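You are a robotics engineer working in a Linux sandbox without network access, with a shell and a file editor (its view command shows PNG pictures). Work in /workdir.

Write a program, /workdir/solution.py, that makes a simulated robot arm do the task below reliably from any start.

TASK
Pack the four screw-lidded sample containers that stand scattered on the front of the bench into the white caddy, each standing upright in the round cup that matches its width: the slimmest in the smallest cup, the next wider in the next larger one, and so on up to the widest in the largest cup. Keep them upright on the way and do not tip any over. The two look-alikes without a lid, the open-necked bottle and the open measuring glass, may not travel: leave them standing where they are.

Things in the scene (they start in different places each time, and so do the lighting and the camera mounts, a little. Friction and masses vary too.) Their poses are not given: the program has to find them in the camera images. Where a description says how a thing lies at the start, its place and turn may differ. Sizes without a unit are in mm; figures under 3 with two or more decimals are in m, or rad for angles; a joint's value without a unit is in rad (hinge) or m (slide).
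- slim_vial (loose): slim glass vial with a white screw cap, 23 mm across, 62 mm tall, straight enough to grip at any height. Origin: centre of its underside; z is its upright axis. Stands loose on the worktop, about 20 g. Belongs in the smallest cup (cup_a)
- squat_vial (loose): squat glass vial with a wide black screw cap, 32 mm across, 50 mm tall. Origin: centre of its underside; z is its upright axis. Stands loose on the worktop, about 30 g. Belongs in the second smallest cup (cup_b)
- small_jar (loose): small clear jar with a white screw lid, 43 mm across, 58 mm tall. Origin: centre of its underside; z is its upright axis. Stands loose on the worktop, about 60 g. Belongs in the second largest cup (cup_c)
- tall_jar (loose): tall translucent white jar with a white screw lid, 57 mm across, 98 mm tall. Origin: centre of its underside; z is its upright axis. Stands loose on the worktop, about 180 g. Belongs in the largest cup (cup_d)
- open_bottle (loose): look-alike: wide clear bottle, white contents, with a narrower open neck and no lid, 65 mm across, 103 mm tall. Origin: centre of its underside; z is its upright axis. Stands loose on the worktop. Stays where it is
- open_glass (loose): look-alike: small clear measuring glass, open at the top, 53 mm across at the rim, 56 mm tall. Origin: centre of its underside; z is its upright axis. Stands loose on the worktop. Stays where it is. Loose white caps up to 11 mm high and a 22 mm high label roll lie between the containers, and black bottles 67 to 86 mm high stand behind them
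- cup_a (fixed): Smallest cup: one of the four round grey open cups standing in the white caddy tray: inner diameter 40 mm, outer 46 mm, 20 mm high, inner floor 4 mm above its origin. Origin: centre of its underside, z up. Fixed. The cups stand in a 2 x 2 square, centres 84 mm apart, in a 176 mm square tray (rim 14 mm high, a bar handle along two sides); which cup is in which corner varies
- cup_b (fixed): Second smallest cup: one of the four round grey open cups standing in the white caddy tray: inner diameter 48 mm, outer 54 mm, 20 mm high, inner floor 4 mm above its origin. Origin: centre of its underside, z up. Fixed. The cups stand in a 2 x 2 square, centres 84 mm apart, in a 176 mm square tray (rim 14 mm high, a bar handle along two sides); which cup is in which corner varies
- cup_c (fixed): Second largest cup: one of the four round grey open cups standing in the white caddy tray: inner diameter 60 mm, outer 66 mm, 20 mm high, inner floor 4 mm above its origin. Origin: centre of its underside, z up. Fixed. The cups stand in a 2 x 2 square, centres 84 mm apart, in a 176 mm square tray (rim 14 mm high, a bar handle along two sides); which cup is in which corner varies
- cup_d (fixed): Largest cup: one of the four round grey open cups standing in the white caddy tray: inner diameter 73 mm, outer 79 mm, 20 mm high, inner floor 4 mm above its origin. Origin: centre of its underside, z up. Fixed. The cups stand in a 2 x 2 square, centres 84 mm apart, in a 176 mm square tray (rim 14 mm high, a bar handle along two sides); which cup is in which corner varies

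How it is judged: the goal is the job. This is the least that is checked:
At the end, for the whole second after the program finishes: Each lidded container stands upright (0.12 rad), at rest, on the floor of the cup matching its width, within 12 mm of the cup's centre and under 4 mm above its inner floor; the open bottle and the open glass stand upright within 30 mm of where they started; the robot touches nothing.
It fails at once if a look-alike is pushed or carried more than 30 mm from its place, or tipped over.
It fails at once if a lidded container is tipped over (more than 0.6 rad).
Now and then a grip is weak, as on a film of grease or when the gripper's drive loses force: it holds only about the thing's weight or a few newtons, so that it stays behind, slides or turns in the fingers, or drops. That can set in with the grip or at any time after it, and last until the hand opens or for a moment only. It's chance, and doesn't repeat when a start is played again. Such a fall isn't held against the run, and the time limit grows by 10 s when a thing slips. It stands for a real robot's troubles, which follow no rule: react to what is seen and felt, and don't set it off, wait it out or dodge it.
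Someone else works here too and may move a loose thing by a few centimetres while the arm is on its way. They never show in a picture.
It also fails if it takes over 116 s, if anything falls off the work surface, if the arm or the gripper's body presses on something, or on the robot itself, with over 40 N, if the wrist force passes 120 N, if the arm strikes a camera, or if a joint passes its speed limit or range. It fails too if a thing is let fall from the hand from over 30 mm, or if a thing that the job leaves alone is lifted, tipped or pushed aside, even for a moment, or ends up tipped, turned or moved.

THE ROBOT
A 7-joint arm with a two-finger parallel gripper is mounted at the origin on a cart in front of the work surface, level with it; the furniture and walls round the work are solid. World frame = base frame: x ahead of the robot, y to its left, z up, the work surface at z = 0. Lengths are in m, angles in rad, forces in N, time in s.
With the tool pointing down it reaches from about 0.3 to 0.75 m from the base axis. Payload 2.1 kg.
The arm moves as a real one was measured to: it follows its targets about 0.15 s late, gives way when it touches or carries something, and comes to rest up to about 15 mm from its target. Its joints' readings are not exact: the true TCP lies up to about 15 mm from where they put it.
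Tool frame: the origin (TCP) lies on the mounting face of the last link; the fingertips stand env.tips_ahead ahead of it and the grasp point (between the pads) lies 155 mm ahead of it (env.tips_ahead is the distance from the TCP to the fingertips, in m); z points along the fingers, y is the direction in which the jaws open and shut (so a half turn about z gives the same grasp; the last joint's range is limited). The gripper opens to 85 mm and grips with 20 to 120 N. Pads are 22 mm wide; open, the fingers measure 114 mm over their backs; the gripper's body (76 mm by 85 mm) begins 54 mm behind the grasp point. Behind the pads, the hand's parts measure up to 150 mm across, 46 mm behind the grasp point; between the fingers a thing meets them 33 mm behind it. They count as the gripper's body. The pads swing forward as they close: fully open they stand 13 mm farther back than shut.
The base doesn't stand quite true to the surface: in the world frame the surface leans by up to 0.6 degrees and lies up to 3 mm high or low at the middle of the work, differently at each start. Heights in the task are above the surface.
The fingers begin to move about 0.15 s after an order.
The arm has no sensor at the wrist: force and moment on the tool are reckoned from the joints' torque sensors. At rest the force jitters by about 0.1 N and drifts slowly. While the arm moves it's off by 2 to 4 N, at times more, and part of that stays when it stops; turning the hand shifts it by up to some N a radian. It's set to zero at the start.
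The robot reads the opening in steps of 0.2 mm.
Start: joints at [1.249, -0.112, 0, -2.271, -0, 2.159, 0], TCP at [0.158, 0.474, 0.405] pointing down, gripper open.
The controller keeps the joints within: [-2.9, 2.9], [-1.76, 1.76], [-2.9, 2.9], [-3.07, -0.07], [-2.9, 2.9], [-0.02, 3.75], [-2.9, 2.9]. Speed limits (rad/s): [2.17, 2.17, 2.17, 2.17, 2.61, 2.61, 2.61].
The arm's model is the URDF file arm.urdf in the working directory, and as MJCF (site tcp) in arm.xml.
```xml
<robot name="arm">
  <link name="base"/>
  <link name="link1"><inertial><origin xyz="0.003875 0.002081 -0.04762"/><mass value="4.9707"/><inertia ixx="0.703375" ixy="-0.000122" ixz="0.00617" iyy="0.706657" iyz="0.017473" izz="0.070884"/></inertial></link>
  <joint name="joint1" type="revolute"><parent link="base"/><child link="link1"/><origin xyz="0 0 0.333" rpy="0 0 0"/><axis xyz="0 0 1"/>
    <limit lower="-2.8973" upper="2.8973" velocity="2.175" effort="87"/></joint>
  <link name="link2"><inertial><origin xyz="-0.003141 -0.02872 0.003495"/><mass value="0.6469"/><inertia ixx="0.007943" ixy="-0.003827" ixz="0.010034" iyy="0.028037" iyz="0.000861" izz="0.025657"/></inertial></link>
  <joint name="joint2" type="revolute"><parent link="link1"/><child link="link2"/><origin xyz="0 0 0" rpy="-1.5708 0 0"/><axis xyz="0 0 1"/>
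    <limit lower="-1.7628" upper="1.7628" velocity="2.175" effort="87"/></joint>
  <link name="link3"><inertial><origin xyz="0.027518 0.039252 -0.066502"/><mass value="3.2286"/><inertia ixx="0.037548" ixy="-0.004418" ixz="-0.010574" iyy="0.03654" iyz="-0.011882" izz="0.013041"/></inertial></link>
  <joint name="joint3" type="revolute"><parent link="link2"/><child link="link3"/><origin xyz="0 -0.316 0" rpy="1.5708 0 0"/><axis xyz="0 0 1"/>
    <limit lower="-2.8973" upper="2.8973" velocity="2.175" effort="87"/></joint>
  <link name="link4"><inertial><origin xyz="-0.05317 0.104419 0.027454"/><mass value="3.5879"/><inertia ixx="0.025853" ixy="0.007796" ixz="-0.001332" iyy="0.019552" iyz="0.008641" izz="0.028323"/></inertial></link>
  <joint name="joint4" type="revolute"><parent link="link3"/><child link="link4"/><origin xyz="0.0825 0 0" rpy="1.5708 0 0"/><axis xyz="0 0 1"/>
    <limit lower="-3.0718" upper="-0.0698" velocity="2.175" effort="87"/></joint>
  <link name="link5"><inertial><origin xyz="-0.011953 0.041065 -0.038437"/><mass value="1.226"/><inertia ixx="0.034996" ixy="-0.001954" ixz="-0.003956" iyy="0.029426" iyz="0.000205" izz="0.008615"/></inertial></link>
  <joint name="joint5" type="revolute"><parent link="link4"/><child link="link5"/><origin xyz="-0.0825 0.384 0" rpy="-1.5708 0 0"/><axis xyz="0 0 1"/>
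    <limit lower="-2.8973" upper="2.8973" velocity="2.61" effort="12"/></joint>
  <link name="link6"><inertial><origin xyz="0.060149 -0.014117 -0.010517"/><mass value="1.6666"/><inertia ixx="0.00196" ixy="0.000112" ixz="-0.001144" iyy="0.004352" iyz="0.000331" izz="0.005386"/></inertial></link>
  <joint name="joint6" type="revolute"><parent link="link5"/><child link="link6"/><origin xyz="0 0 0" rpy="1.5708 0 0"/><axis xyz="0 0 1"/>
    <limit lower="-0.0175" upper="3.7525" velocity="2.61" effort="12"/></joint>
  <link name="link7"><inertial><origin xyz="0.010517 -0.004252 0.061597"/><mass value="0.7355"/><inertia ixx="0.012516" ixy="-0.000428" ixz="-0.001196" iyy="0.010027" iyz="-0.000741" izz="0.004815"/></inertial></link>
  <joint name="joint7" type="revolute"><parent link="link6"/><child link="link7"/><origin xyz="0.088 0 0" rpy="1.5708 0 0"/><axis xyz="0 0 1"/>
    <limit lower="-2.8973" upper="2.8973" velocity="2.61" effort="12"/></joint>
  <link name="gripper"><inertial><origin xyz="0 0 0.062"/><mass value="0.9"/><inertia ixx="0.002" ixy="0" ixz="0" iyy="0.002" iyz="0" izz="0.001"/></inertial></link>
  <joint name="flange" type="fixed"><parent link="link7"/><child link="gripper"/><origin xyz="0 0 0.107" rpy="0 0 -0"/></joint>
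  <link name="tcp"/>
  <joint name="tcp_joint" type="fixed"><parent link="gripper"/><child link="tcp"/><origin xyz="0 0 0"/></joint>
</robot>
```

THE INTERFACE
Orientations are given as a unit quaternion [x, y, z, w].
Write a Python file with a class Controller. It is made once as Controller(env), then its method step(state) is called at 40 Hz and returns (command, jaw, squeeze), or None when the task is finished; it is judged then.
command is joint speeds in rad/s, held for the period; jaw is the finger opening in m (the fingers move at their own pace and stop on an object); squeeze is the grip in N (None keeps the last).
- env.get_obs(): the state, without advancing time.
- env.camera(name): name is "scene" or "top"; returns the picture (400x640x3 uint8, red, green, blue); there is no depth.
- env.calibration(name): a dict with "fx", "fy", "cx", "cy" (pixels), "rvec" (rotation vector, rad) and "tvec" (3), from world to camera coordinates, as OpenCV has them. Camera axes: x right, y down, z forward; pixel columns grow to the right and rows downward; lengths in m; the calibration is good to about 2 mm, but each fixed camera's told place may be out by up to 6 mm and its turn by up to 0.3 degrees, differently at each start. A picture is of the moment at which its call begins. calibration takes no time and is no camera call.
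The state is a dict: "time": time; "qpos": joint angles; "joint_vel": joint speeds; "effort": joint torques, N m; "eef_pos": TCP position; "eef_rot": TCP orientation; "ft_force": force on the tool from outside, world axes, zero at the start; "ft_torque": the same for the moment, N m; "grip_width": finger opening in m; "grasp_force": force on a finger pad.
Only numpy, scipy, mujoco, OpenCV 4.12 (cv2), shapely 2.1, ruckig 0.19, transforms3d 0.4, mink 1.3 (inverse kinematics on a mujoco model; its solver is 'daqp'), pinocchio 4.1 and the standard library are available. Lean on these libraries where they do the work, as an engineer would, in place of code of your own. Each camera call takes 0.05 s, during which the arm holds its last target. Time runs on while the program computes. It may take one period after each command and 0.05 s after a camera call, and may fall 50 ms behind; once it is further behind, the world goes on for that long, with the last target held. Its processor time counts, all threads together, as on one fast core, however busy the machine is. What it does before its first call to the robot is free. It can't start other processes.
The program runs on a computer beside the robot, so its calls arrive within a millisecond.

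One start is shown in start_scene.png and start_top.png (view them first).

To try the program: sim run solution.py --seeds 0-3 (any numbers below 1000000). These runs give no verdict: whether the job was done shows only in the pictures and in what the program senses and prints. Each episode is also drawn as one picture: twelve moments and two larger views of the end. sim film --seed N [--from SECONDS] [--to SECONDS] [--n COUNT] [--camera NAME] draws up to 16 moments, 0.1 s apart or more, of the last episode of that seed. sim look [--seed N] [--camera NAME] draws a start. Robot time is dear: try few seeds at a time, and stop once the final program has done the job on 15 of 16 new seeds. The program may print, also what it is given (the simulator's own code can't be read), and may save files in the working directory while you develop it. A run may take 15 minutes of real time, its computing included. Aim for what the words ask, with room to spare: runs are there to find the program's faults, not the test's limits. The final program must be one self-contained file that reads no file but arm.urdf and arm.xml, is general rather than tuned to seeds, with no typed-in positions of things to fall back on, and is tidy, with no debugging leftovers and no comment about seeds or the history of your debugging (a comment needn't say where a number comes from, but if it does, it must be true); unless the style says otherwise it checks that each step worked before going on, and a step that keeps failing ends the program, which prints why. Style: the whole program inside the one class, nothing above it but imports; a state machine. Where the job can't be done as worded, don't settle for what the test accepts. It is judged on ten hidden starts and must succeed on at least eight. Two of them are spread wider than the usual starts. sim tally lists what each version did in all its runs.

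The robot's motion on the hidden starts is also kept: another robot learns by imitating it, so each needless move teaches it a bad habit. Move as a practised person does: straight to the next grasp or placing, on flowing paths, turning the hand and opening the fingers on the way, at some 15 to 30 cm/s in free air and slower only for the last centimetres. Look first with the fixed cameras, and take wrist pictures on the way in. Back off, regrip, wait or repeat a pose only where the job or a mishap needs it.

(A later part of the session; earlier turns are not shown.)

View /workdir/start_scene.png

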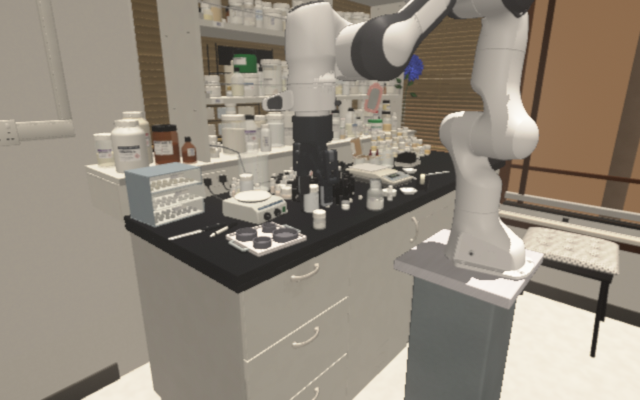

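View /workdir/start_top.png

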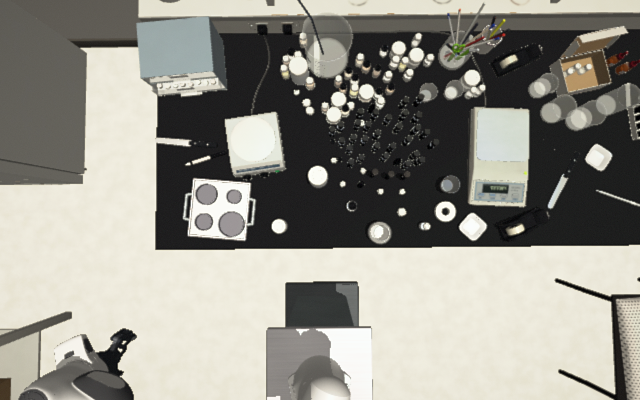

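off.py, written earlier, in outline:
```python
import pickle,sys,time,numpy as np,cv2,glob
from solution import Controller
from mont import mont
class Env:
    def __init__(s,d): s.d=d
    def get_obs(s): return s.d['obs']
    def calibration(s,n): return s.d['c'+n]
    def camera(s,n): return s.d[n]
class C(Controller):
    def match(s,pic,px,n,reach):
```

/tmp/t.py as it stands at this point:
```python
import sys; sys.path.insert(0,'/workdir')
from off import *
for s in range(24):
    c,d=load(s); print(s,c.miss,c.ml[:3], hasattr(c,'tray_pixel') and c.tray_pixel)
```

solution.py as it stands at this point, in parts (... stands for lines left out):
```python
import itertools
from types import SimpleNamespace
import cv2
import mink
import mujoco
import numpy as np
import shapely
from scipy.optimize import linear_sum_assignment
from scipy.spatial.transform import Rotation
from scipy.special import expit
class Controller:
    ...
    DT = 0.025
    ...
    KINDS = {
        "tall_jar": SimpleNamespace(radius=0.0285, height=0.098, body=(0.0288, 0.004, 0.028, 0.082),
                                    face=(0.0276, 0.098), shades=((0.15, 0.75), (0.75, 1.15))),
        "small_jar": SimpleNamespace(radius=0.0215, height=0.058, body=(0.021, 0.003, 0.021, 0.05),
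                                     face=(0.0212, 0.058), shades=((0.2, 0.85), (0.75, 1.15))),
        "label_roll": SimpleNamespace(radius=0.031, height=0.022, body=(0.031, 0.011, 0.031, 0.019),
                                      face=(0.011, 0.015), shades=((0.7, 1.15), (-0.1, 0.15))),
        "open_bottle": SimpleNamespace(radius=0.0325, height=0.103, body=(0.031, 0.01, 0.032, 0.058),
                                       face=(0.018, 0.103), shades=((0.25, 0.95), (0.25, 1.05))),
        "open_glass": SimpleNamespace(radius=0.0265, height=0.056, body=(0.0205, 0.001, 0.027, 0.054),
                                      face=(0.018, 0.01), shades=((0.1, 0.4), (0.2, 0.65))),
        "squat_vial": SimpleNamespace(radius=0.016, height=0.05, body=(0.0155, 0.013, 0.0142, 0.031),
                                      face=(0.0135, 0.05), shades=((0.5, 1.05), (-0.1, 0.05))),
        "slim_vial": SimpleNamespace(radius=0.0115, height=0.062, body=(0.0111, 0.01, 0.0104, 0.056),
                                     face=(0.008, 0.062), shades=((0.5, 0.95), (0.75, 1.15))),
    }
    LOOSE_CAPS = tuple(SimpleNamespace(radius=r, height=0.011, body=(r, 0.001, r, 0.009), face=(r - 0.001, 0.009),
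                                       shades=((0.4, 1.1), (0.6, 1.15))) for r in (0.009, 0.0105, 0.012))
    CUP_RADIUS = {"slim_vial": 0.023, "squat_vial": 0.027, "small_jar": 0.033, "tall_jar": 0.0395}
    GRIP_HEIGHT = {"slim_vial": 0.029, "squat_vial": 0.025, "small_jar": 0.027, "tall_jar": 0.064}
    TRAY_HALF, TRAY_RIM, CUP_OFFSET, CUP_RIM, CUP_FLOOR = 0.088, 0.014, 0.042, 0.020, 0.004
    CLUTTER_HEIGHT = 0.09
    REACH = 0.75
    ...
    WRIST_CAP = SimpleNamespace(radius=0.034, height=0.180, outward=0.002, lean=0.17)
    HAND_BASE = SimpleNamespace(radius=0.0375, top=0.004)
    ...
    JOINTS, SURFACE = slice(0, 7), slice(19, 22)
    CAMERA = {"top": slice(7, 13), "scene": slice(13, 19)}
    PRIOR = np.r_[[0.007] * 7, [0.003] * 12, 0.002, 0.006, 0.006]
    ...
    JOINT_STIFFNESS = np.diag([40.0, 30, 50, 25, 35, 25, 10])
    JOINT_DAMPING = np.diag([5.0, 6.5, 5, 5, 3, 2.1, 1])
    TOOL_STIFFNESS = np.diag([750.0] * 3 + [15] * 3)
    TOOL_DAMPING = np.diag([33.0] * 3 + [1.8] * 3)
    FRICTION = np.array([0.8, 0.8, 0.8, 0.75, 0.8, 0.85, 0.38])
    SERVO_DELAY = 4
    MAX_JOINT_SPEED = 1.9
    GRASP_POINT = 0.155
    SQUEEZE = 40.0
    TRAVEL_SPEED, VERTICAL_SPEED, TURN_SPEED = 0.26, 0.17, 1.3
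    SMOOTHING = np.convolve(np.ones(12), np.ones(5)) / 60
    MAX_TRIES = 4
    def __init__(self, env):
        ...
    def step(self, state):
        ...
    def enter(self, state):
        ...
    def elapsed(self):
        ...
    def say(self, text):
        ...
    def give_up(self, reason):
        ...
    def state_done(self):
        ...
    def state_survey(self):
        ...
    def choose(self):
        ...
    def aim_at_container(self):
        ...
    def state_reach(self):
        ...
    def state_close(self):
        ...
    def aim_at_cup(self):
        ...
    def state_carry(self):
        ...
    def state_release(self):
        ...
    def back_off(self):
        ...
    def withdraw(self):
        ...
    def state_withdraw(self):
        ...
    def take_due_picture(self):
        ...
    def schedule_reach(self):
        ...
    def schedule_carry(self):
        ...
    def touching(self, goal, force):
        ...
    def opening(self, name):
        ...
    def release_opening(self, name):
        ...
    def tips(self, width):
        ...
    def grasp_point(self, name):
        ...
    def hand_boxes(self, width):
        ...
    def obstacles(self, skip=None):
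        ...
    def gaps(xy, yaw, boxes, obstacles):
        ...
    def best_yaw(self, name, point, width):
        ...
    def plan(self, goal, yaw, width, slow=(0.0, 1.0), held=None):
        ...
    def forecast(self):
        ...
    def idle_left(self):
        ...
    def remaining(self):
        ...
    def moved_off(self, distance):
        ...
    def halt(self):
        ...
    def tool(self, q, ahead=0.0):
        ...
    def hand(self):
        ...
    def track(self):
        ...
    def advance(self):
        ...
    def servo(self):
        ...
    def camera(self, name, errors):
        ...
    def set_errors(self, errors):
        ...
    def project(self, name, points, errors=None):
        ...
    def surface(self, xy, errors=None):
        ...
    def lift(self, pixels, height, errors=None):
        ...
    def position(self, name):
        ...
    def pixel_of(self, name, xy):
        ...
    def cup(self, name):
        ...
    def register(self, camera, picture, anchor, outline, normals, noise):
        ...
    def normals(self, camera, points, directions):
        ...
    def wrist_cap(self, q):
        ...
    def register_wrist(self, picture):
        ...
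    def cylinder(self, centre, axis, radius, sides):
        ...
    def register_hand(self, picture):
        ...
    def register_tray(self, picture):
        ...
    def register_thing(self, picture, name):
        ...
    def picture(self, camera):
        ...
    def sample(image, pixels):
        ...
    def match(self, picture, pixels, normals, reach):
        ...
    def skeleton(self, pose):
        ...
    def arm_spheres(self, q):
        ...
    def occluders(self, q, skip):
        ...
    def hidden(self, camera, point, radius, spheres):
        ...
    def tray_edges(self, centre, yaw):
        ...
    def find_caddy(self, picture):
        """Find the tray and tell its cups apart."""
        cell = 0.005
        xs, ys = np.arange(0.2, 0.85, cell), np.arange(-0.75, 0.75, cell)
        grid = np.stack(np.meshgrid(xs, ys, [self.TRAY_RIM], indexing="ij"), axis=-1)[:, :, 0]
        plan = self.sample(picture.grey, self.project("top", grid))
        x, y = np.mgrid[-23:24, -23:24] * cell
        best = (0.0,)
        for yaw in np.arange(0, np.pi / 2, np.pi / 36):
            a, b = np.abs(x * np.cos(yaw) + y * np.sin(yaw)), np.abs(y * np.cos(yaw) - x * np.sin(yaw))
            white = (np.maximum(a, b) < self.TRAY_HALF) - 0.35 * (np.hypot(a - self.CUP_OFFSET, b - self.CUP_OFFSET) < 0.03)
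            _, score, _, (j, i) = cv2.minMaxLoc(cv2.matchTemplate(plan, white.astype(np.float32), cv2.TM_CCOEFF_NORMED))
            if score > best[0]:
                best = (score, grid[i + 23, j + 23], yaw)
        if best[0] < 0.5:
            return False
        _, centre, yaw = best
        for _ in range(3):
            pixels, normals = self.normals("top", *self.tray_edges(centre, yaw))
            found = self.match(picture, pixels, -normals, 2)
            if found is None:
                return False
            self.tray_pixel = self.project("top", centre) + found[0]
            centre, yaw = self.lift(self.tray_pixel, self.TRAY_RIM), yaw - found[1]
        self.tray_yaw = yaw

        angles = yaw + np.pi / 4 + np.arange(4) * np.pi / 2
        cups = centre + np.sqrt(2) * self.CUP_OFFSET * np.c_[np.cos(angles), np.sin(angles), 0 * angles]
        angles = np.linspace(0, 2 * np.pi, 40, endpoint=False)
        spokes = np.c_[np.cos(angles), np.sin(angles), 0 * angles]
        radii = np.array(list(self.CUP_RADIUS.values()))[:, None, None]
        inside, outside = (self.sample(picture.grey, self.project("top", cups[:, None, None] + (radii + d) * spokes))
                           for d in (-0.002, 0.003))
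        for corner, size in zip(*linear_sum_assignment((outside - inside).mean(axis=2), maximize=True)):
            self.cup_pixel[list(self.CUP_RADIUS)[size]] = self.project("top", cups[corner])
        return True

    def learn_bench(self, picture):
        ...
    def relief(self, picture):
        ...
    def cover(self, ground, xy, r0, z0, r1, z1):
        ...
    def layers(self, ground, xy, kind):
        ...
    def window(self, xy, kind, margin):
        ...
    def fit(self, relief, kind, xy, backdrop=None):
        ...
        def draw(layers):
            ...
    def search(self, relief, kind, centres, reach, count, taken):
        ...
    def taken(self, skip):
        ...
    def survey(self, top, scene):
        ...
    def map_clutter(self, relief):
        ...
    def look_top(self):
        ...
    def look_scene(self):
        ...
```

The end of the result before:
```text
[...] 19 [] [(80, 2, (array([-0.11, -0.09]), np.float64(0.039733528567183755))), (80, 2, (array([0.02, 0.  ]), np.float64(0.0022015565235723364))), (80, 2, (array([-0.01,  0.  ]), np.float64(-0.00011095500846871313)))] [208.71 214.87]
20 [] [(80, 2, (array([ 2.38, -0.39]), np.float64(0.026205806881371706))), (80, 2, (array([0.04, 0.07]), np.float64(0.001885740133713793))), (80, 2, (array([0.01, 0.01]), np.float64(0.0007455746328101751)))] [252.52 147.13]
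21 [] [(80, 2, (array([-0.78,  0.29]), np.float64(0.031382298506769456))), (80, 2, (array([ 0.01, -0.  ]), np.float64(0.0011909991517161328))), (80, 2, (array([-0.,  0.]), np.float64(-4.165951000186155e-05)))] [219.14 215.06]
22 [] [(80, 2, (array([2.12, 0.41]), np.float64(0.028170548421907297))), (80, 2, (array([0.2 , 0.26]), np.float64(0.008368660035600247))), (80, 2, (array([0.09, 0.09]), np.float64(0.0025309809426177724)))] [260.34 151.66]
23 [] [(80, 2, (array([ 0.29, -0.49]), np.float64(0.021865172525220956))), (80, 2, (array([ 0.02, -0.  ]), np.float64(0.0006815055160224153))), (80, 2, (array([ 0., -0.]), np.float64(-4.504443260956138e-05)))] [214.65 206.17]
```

```bash
cd /workdir; python - <<'E'
s=open('solution.py').read()
a=s.index("        x, y = np.mgrid[-23:24"); b=s.index("        _, centre, yaw = best")
s=s[:a]+'''        x, y = np.mgrid[-21:22, -21:22] * cell

        def contrast(bright, dark):
            return np.maximum(cv2.filter2D(plan, -1, np.float32(bright / bright.sum() - dark / dark.sum())), 0)

        best = (0.0,)
        for yaw in np.arange(0, np.pi / 2, np.pi / 36):
            a, b = np.abs(x * np.cos(yaw) + y * np.sin(yaw)), np.abs(y * np.cos(yaw) - x * np.sin(yaw))
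            past_rim = np.maximum(a, b) - self.TRAY_HALF
            from_cup = np.hypot(a - self.CUP_OFFSET, b - self.CUP_OFFSET)
            rim = contrast(np.abs(past_rim + 0.005) < 0.005, np.abs(past_rim - 0.005) < 0.005)
            cups = contrast((from_cup > 0.038) & (past_rim < -0.005), from_cup < 0.02)
            _, score, _, (j, i) = cv2.minMaxLoc(rim * np.sqrt(cups))
            if score > best[0]:
                best = (score, grid[i, j], yaw)
        if not best[0]:
            return False
'''+s[b:]
open('solution.py','w').write(s)
E
rm /tmp/a.png /tmp/b.png; python off.py 0 24
```

View /tmp/a.png

View /tmp/b.png

```text
0 [] 0.25 tall_ja 0.07 0.21 | small_j 0.04 0.19 | label_r 0.09 0.23 | open_bo 0.17 0.29 | open_gl 0.14 0.73 | squat_v 0.24 0.54 | slim_vi 0.09 0.19
       (80, 7, array([ 6.23, -1.14])) (32, 10, array([1.63, 0.67])) (28, 2, array([-2.42,  0.73]))
1 [] 0.26 tall_ja 0.04 0.19 | small_j 0.06 0.25 | label_r 0.07 0.23 | open_bo 0.13 0.15 | open_gl 0.14 0.78 | squat_v 0.11 0.49 | slim_vi 0.11 0.18
       (80, 8, array([ 0.39, -0.3 ])) (32, 10, array([1.43, 2.42])) (28, 3, array([-0.78,  0.62])) (28, 2, array([ 0.05, -0.33]))
2 [] 0.27 tall_ja 0.05 0.19 | small_j 0.06 0.29 | label_r 0.07 0.24 | open_bo 0.13 0.41 | open_gl 0.13 0.76 | squat_v 0.22 0.60 | slim_vi 0.11 0.16
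       (80, 8, array([1.56, 1.85])) (32, 10, array([1.03, 1.59])) (28, 3, array([-0.81,  1.5 ])) (28, 2, array([-0.1 ,  0.31])) (28, 2, array([-0.15, -0.29]))
3 [] 0.25 tall_ja 0.05 0.19 | small_j 0.05 0.23 | label_r 0.07 0.24 | open_bo 0.14 0.19 | open_gl 0.13 0.78 | squat_v 0.30 0.56 | slim_vi 0.08 0.18
       (80, 7, array([-0.28, -0.9 ])) (32, 10, array([0.93, 0.55])) (28, 2, array([-1.53,  0.89])) (28, 3, array([0.99, 0.48]))
4 [] 0.25 tall_ja 0.04 0.13 | small_j 0.05 0.31 | label_r 0.07 0.21 | open_bo 0.10 0.35 | open_gl 0.13 0.79 | squat_v 0.17 0.56 | slim_vi 0.11 0.19
       (80, 7, array([ 0.96, -3.22])) (32, 10, array([1.07, 1.66])) (28, 3, array([-1.93,  0.13]))
5 [] 0.25 tall_ja 0.05 0.17 | small_j 0.06 0.25 | label_r 0.08 0.22 | open_bo 0.15 0.31 | open_gl 0.14 0.26 | squat_v 0.15 0.57 | slim_vi 0.10 0.20
       (80, 8, array([ 0.92, -2.98])) (32, 10, array([-1.01,  1.72])) (28, 2, array([-2.65,  1.6 ])) (28, 3, array([-2.04,  0.34]))
6 [] 0.24 tall_ja 0.04 0.21 | small_j 0.05 0.24 | label_r 0.09 0.23 | open_bo 0.19 0.20 | open_gl 0.14 0.20 | squat_v 0.18 0.60 | slim_vi 0.11 0.19
       (80, 8, array([-0.32, -3.24])) (32, 10, array([0.39, 0.51])) (28, 3, array([-1.11,  0.48])) (28, 2, array([-1.16,  0.38]))
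7 [] 0.26 tall_ja 0.05 0.18 | small_j 0.05 0.24 | label_r 0.08 0.25 | open_bo 0.13 0.17 | open_gl 0.14 0.78 | squat_v 0.15 0.53 | slim_vi 0.12 0.21
       (80, 8, array([ 4.01, -1.18])) (32, 10, array([1.17, 2.6 ])) (28, 3, array([-1.73,  2.01])) (28, 2, array([-0.71, -0.69]))
8 [] 0.26 tall_ja 0.05 0.20 | small_j 0.05 0.24 | label_r 0.07 0.23 | open_bo 0.17 0.57 | open_gl 0.15 0.77 | squat_v 0.16 0.46 | slim_vi 0.09 0.19
       (80, 8, array([-2.66, -2.09])) (32, 10, array([ 2.28, -0.02])) (28, 3, array([ 1.24, -0.68]))
9 [] 0.25 tall_ja 0.05 0.19 | small_j 0.05 0.21 | label_r 0.07 0.27 | open_bo 0.17 0.20 | open_gl 0.14 0.21 | squat_v 0.25 0.58 | slim_vi 0.13 0.19
       (80, 7, array([ 5.37, -0.77])) (32, 10, array([0.49, 0.88])) (28, 2, array([-1.77,  1.44])) (28, 2, array([-1.55,  0.63])) (28, 2, array([-0.89,  0.04]))
10 [] 0.24 tall_ja 0.04 0.19 | small_j 0.06 0.20 | label_r 0.07 0.23 | open_bo 0.13 0.34 | open_gl 0.11 0.80 | squat_v 0.19 0.54 | slim_vi 0.11 0.18
       (80, 7, array([ 0.74, -1.54])) (32, 10, array([1.71, 0.74])) (28, 3, array([0.53, 0.46])) (28, 2, array([ 0.06, -0.18]))
11 [] 0.25 tall_ja 0.04 0.16 | small_j 0.05 0.22 | label_r 0.08 0.24 | open_bo 0.11 0.17 | open_gl 0.17 0.78 | squat_v 0.11 0.56 | slim_vi 0.10 0.19
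       (80, 7, array([-0.73,  0.94])) (32, 10, array([ 2.89, -0.42])) (28, 2, array([-1.09, -0.03])) (28, 2, array([-0.22, -0.35])) (28, 2, array([-0.15, -0.96]))
12 [] 0.23 tall_ja 0.05 0.16 | small_j 0.05 0.33 | label_r 0.06 0.22 | open_bo 0.09 0.48 | open_gl 0.14 0.77 | squat_v 0.31 0.55 | slim_vi 0.09 0.19
       (80, 8, array([ 5.07, -2.28])) (32, 10, array([0.32, 1.45])) (28, 2, array([-2.49, -0.15]))
13 [] 0.25 tall_ja 0.04 0.19 | small_j 0.05 0.27 | label_r 0.08 0.24 | open_bo 0.11 0.16 | open_gl 0.13 0.77 | squat_v 0.36 0.57 | slim_vi 0.13 0.19
       (80, 8, array([ 5.69, -2.2 ])) (32, 10, array([0.68, 0.18])) (28, 3, array([-1.73,  0.52])) (28, 2, array([-1.81, -0.71]))
14 [] 0.25 tall_ja 0.06 0.19 | small_j 0.05 0.24 | label_r 0.07 0.25 | open_bo 0.16 0.17 | open_gl 0.13 0.21 | squat_v 0.13 0.51 | slim_vi 0.10 0.21
       (80, 7, array([-0.81,  0.08])) (32, 10, array([1.9 , 0.52])) (28, 3, array([ 0.03, -0.07])) (28, 2, array([ 0.17, -0.19])) (28, 2, None) (28, 2, array([ 0.05, -0.36]))
15 [] 0.25 tall_ja 0.05 0.18 | small_j 0.06 0.21 | label_r 0.09 0.22 | open_bo 0.14 0.58 | open_gl 0.18 0.49 | squat_v 0.18 0.57 | slim_vi 0.13 0.19
       (80, 8, array([ 5.5 , -0.01])) (32, 10, array([2.51, 1.72])) (28, 3, array([-2.3 ,  2.06])) (28, 2, array([-0.83, -0.29])) (28, 2, array([-1.64,  0.17]))
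16 [] 0.24 tall_ja 0.05 0.19 | small_j 0.05 0.21 | label_r 0.06 0.26 | open_bo 0.16 0.46 | open_gl 0.15 0.78 | squat_v 0.15 0.55 | slim_vi 0.11 0.21
       (80, 7, array([ 1.05, -0.16])) (32, 10, array([0.69, 3.16])) (28, 3, array([-2.27,  1.11]))
17 [] 0.24 tall_ja 0.05 0.18 | small_j 0.07 0.21 | label_r 0.10 0.22 | open_bo 0.15 0.19 | open_gl 0.14 0.17 | squat_v 0.14 0.57 | slim_vi 0.13 0.20
       (80, 8, array([-2.69, -2.06])) (32, 10, array([0.39, 1.46])) (28, 4, None)
18 [] 0.23 tall_ja 0.05 0.19 | small_j 0.05 0.20 | label_r 0.07 0.23 | open_bo 0.15 0.17 | open_gl 0.15 0.78 | squat_v 0.19 0.56 | slim_vi 0.08 0.19
       (80, 8, array([ 5.88, -1.29])) (32, 10, array([0.95, 2.72])) (28, 3, array([-1.82,  1.23])) (28, 2, array([-1.38, -0.24]))
19 [] 0.25 tall_ja 0.05 0.18 | small_j 0.06 0.22 | label_r 0.08 0.29 | open_bo 0.21 0.24 | open_gl 0.13 0.25 | squat_v 0.23 0.60 | slim_vi 0.14 0.19
       (80, 8, array([ 2.19, -0.01])) (32, 10, array([0.14, 0.63])) (28, 3, array([-0.11,  0.18])) (28, 2, array([-0.43, -0.33]))
20 [] 0.25 tall_ja 0.06 0.20 | small_j 0.09 0.29 | label_r 0.09 0.32 | open_bo 0.16 0.25 | open_gl 0.19 0.74 | squat_v 0.40 0.53 | slim_vi 0.12 0.22
       (80, 7, array([-0.4 , -1.08])) (32, 10, array([ 5.39, -0.99])) (28, 3, array([ 0.56, -0.72])) (28, 2, array([ 0.19, -0.79]))
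21 [] 0.25 tall_ja 0.04 0.20 | small_j 0.06 0.25 | label_r 0.06 0.23 | open_bo 0.16 0.18 | open_gl 0.14 0.33 | squat_v 0.16 0.56 | slim_vi 0.10 0.19
       (80, 8, array([ 5.41, -3.14])) (32, 10, array([ 0.49, -0.5 ])) (28, 3, array([-2.34,  0.27])) (28, 2, array([-0.38,  0.23]))
22 [] 0.25 tall_ja 0.05 0.19 | small_j 0.05 0.32 | label_r 0.06 0.22 | open_bo 0.11 0.36 | open_gl 0.13 0.15 | squat_v 0.27 0.57 | slim_vi 0.13 0.18
       (80, 7, array([2.34, 1.25])) (32, 10, array([2.19, 1.64])) (28, 3, array([-1.23,  0.93])) (28, 2, array([-0.79, -0.39])) (28, 2, array([-0.33,  0.61]))
23 [] 0.24 tall_ja 0.04 0.18 | small_j 0.06 0.29 | label_r 0.08 0.23 | open_bo 0.16 0.32 | open_gl 0.16 0.79 | squat_v 0.13 0.56 | slim_vi 0.09 0.16
       (80, 8, array([1.14, 0.2 ])) (32, 10, array([3.77, 0.24])) (28, 3, array([-0.48, -0.84]))
```

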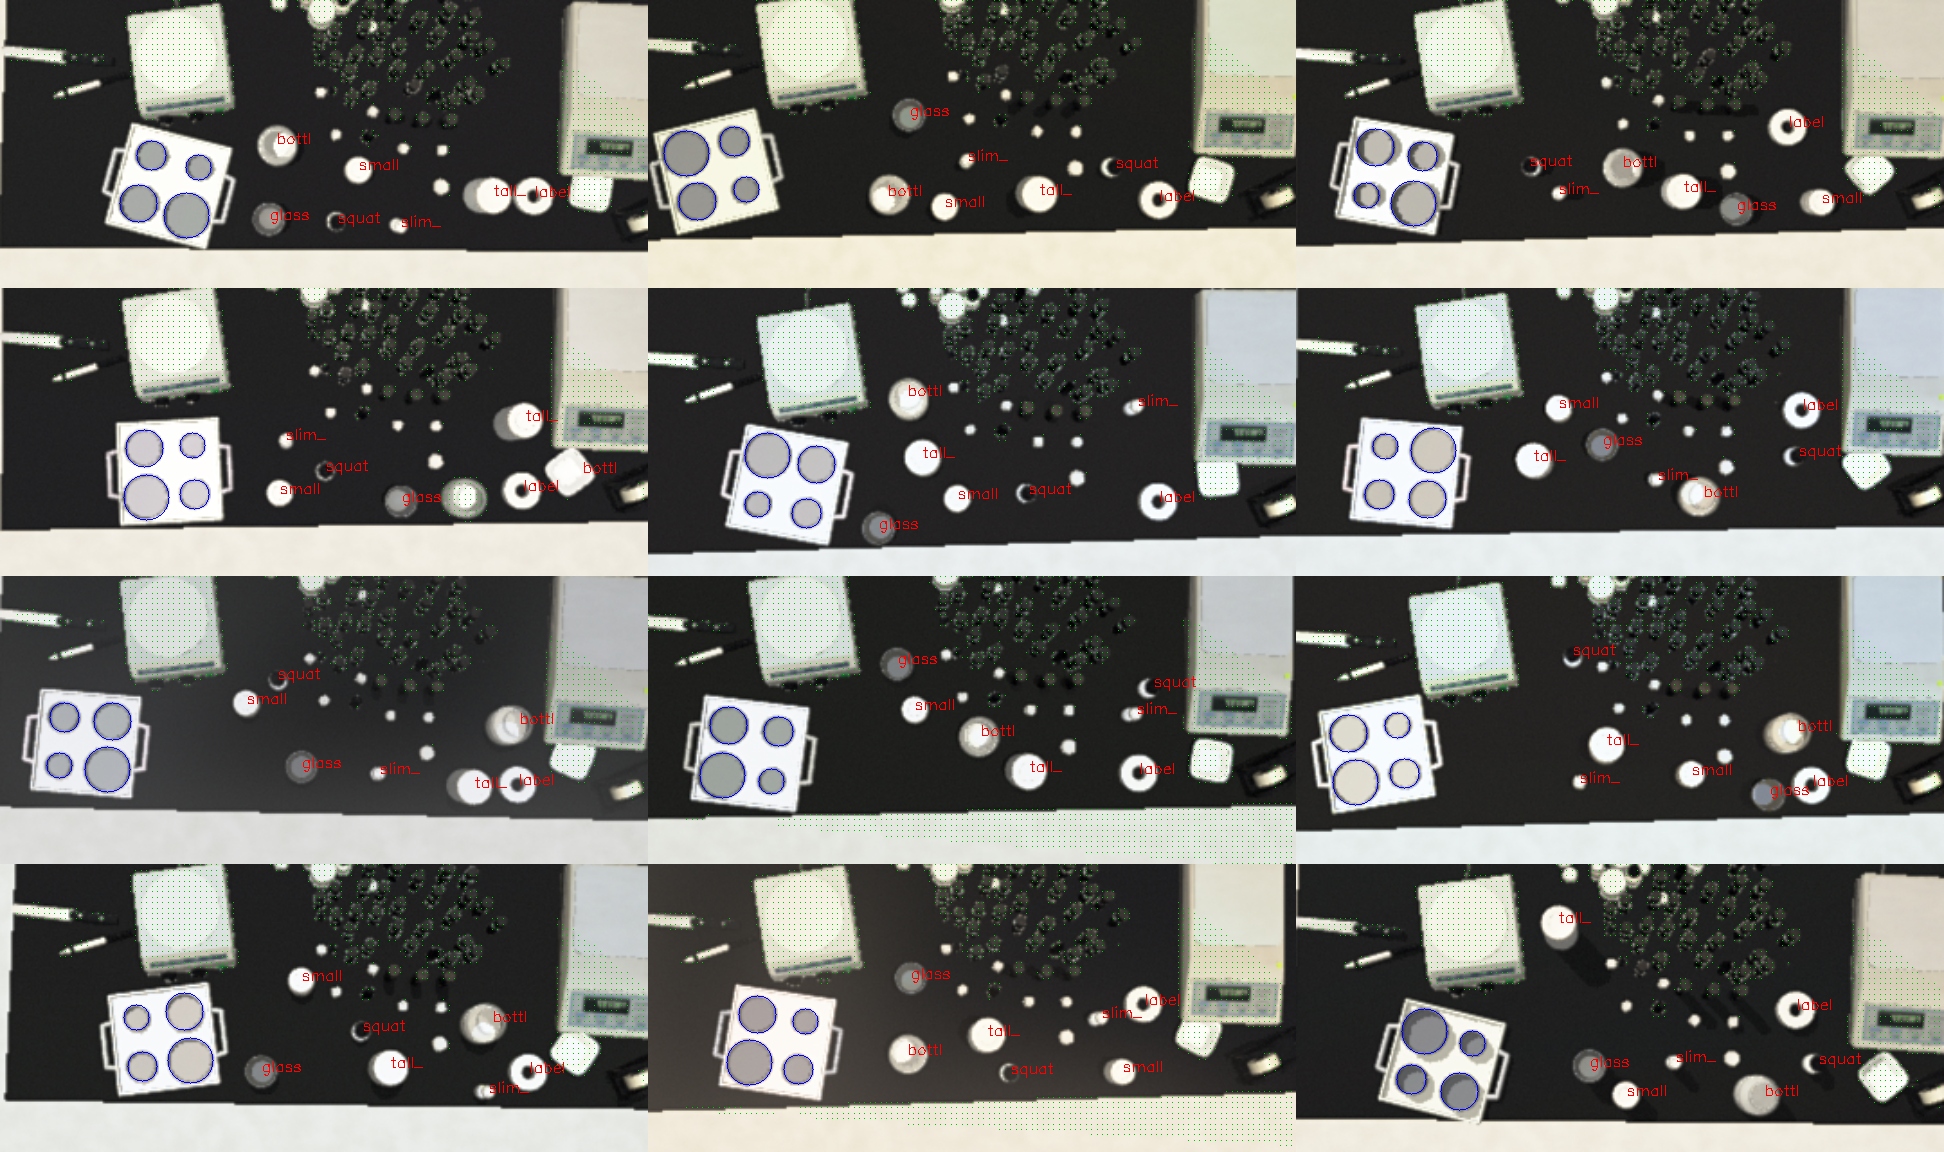

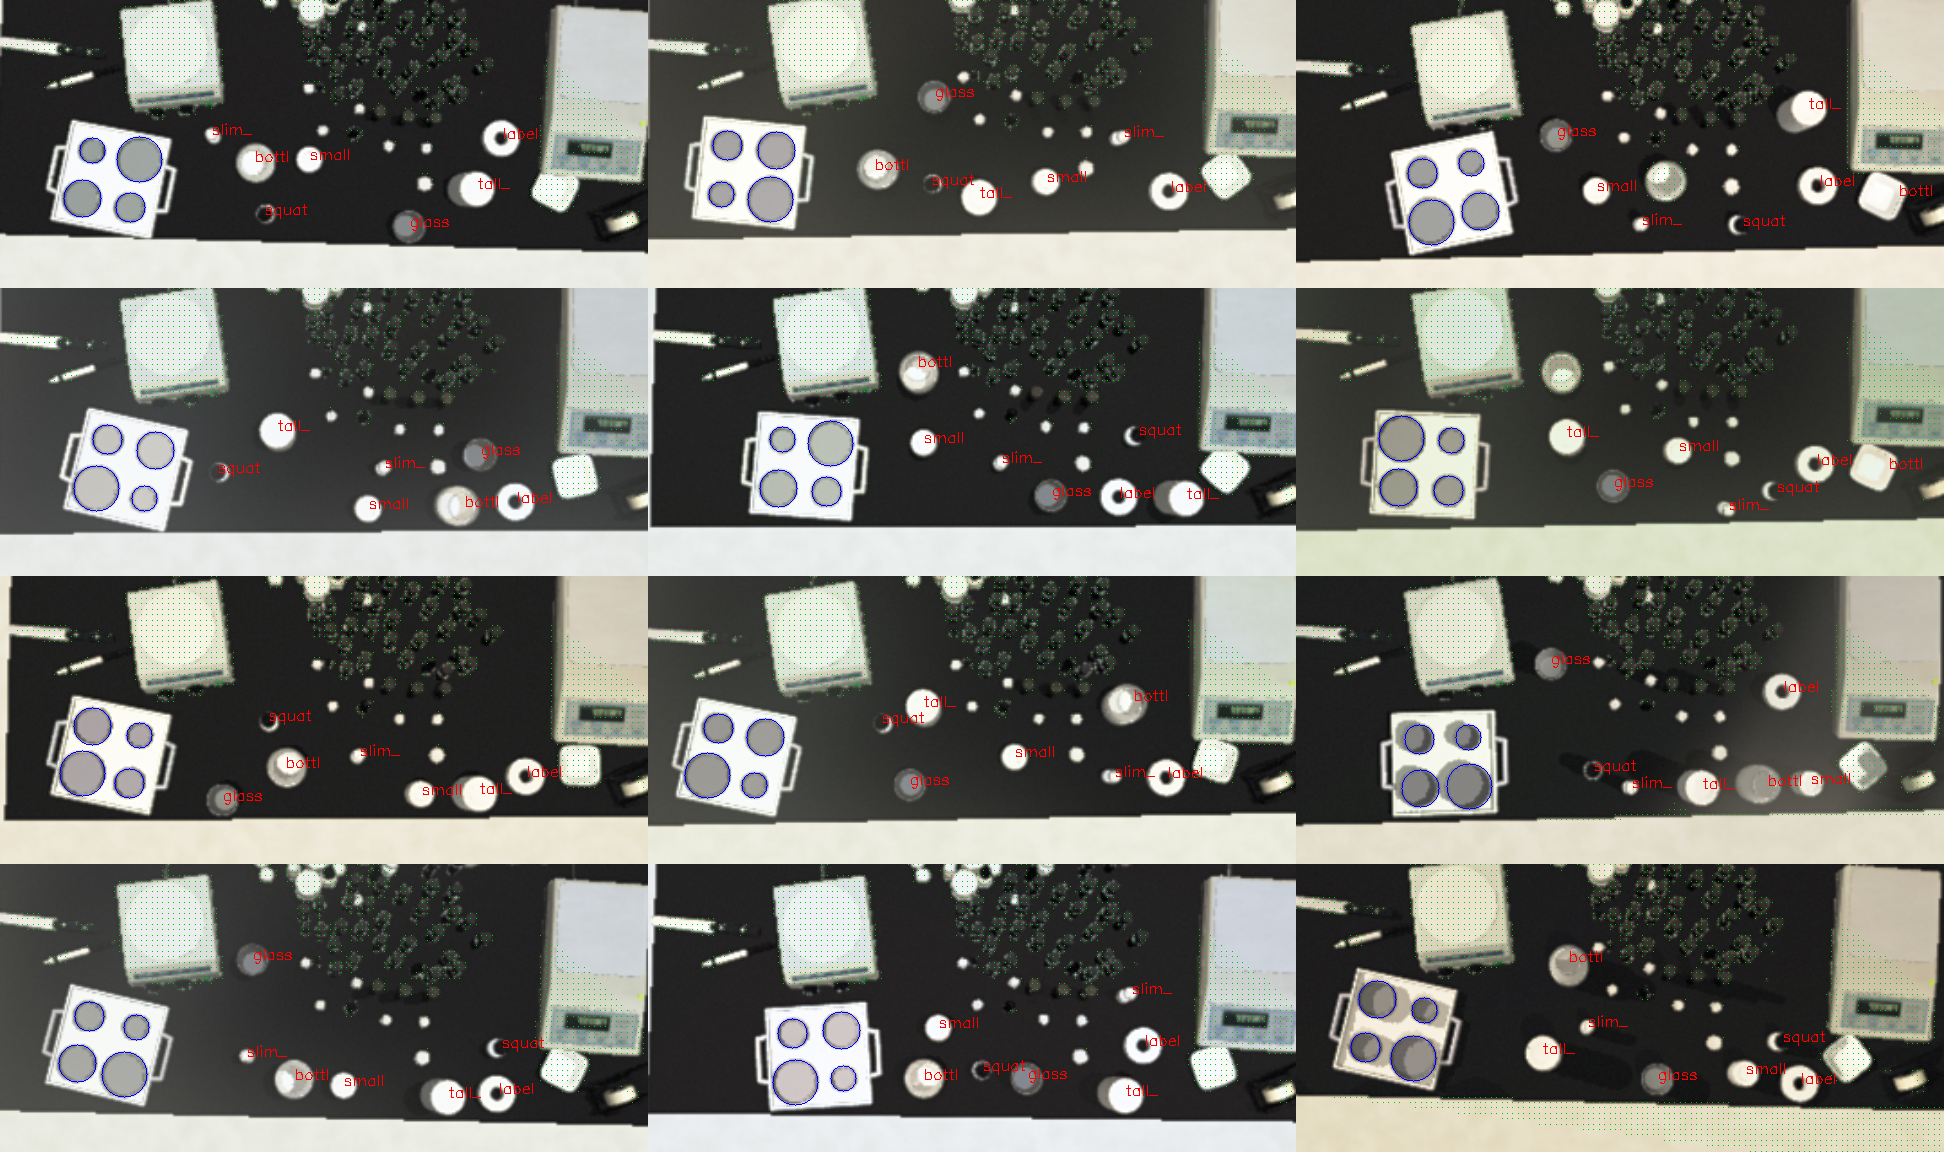

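```bash
cd /workdir; cat > /tmp/t.py <<'E'
import sys; sys.path.insert(0,'/workdir')
from off import *
class C2(C):
    def match(s,pic,px,n,reach):
        r=Controller.match(s,pic,px,n,reach); s.ml.append((px,n,r)); return r
import off; off.C=C2; ims=[]
for s in [0,1,7,8,9,12,17,18,23]:
    c,d=load(s); px,n,r=c.ml[3]; o=(px.mean(0)-[50,28]).astype(int); Z=6.4
    im=cv2.resize(d['scene'][o[1]:o[1]+56,o[0]:o[0]+100,::-1],None,fx=Z,fy=Z,interpolation=cv2.INTER_CUBIC)
    for p,nn in zip(px+r[0],n): u=(p-o+.5)*Z; cv2.line(im,tuple(u.astype(int)),tuple((u+nn*5).astype(int)),(0,200,0)); cv2.circle(im,tuple(u.astype(int)),1,(0,0,255),-1)
    ims.append(im)
cv2.imwrite('/tmp/a.png',mont(ims,3))
E
python /tmp/t.py
```

View /tmp/a.png

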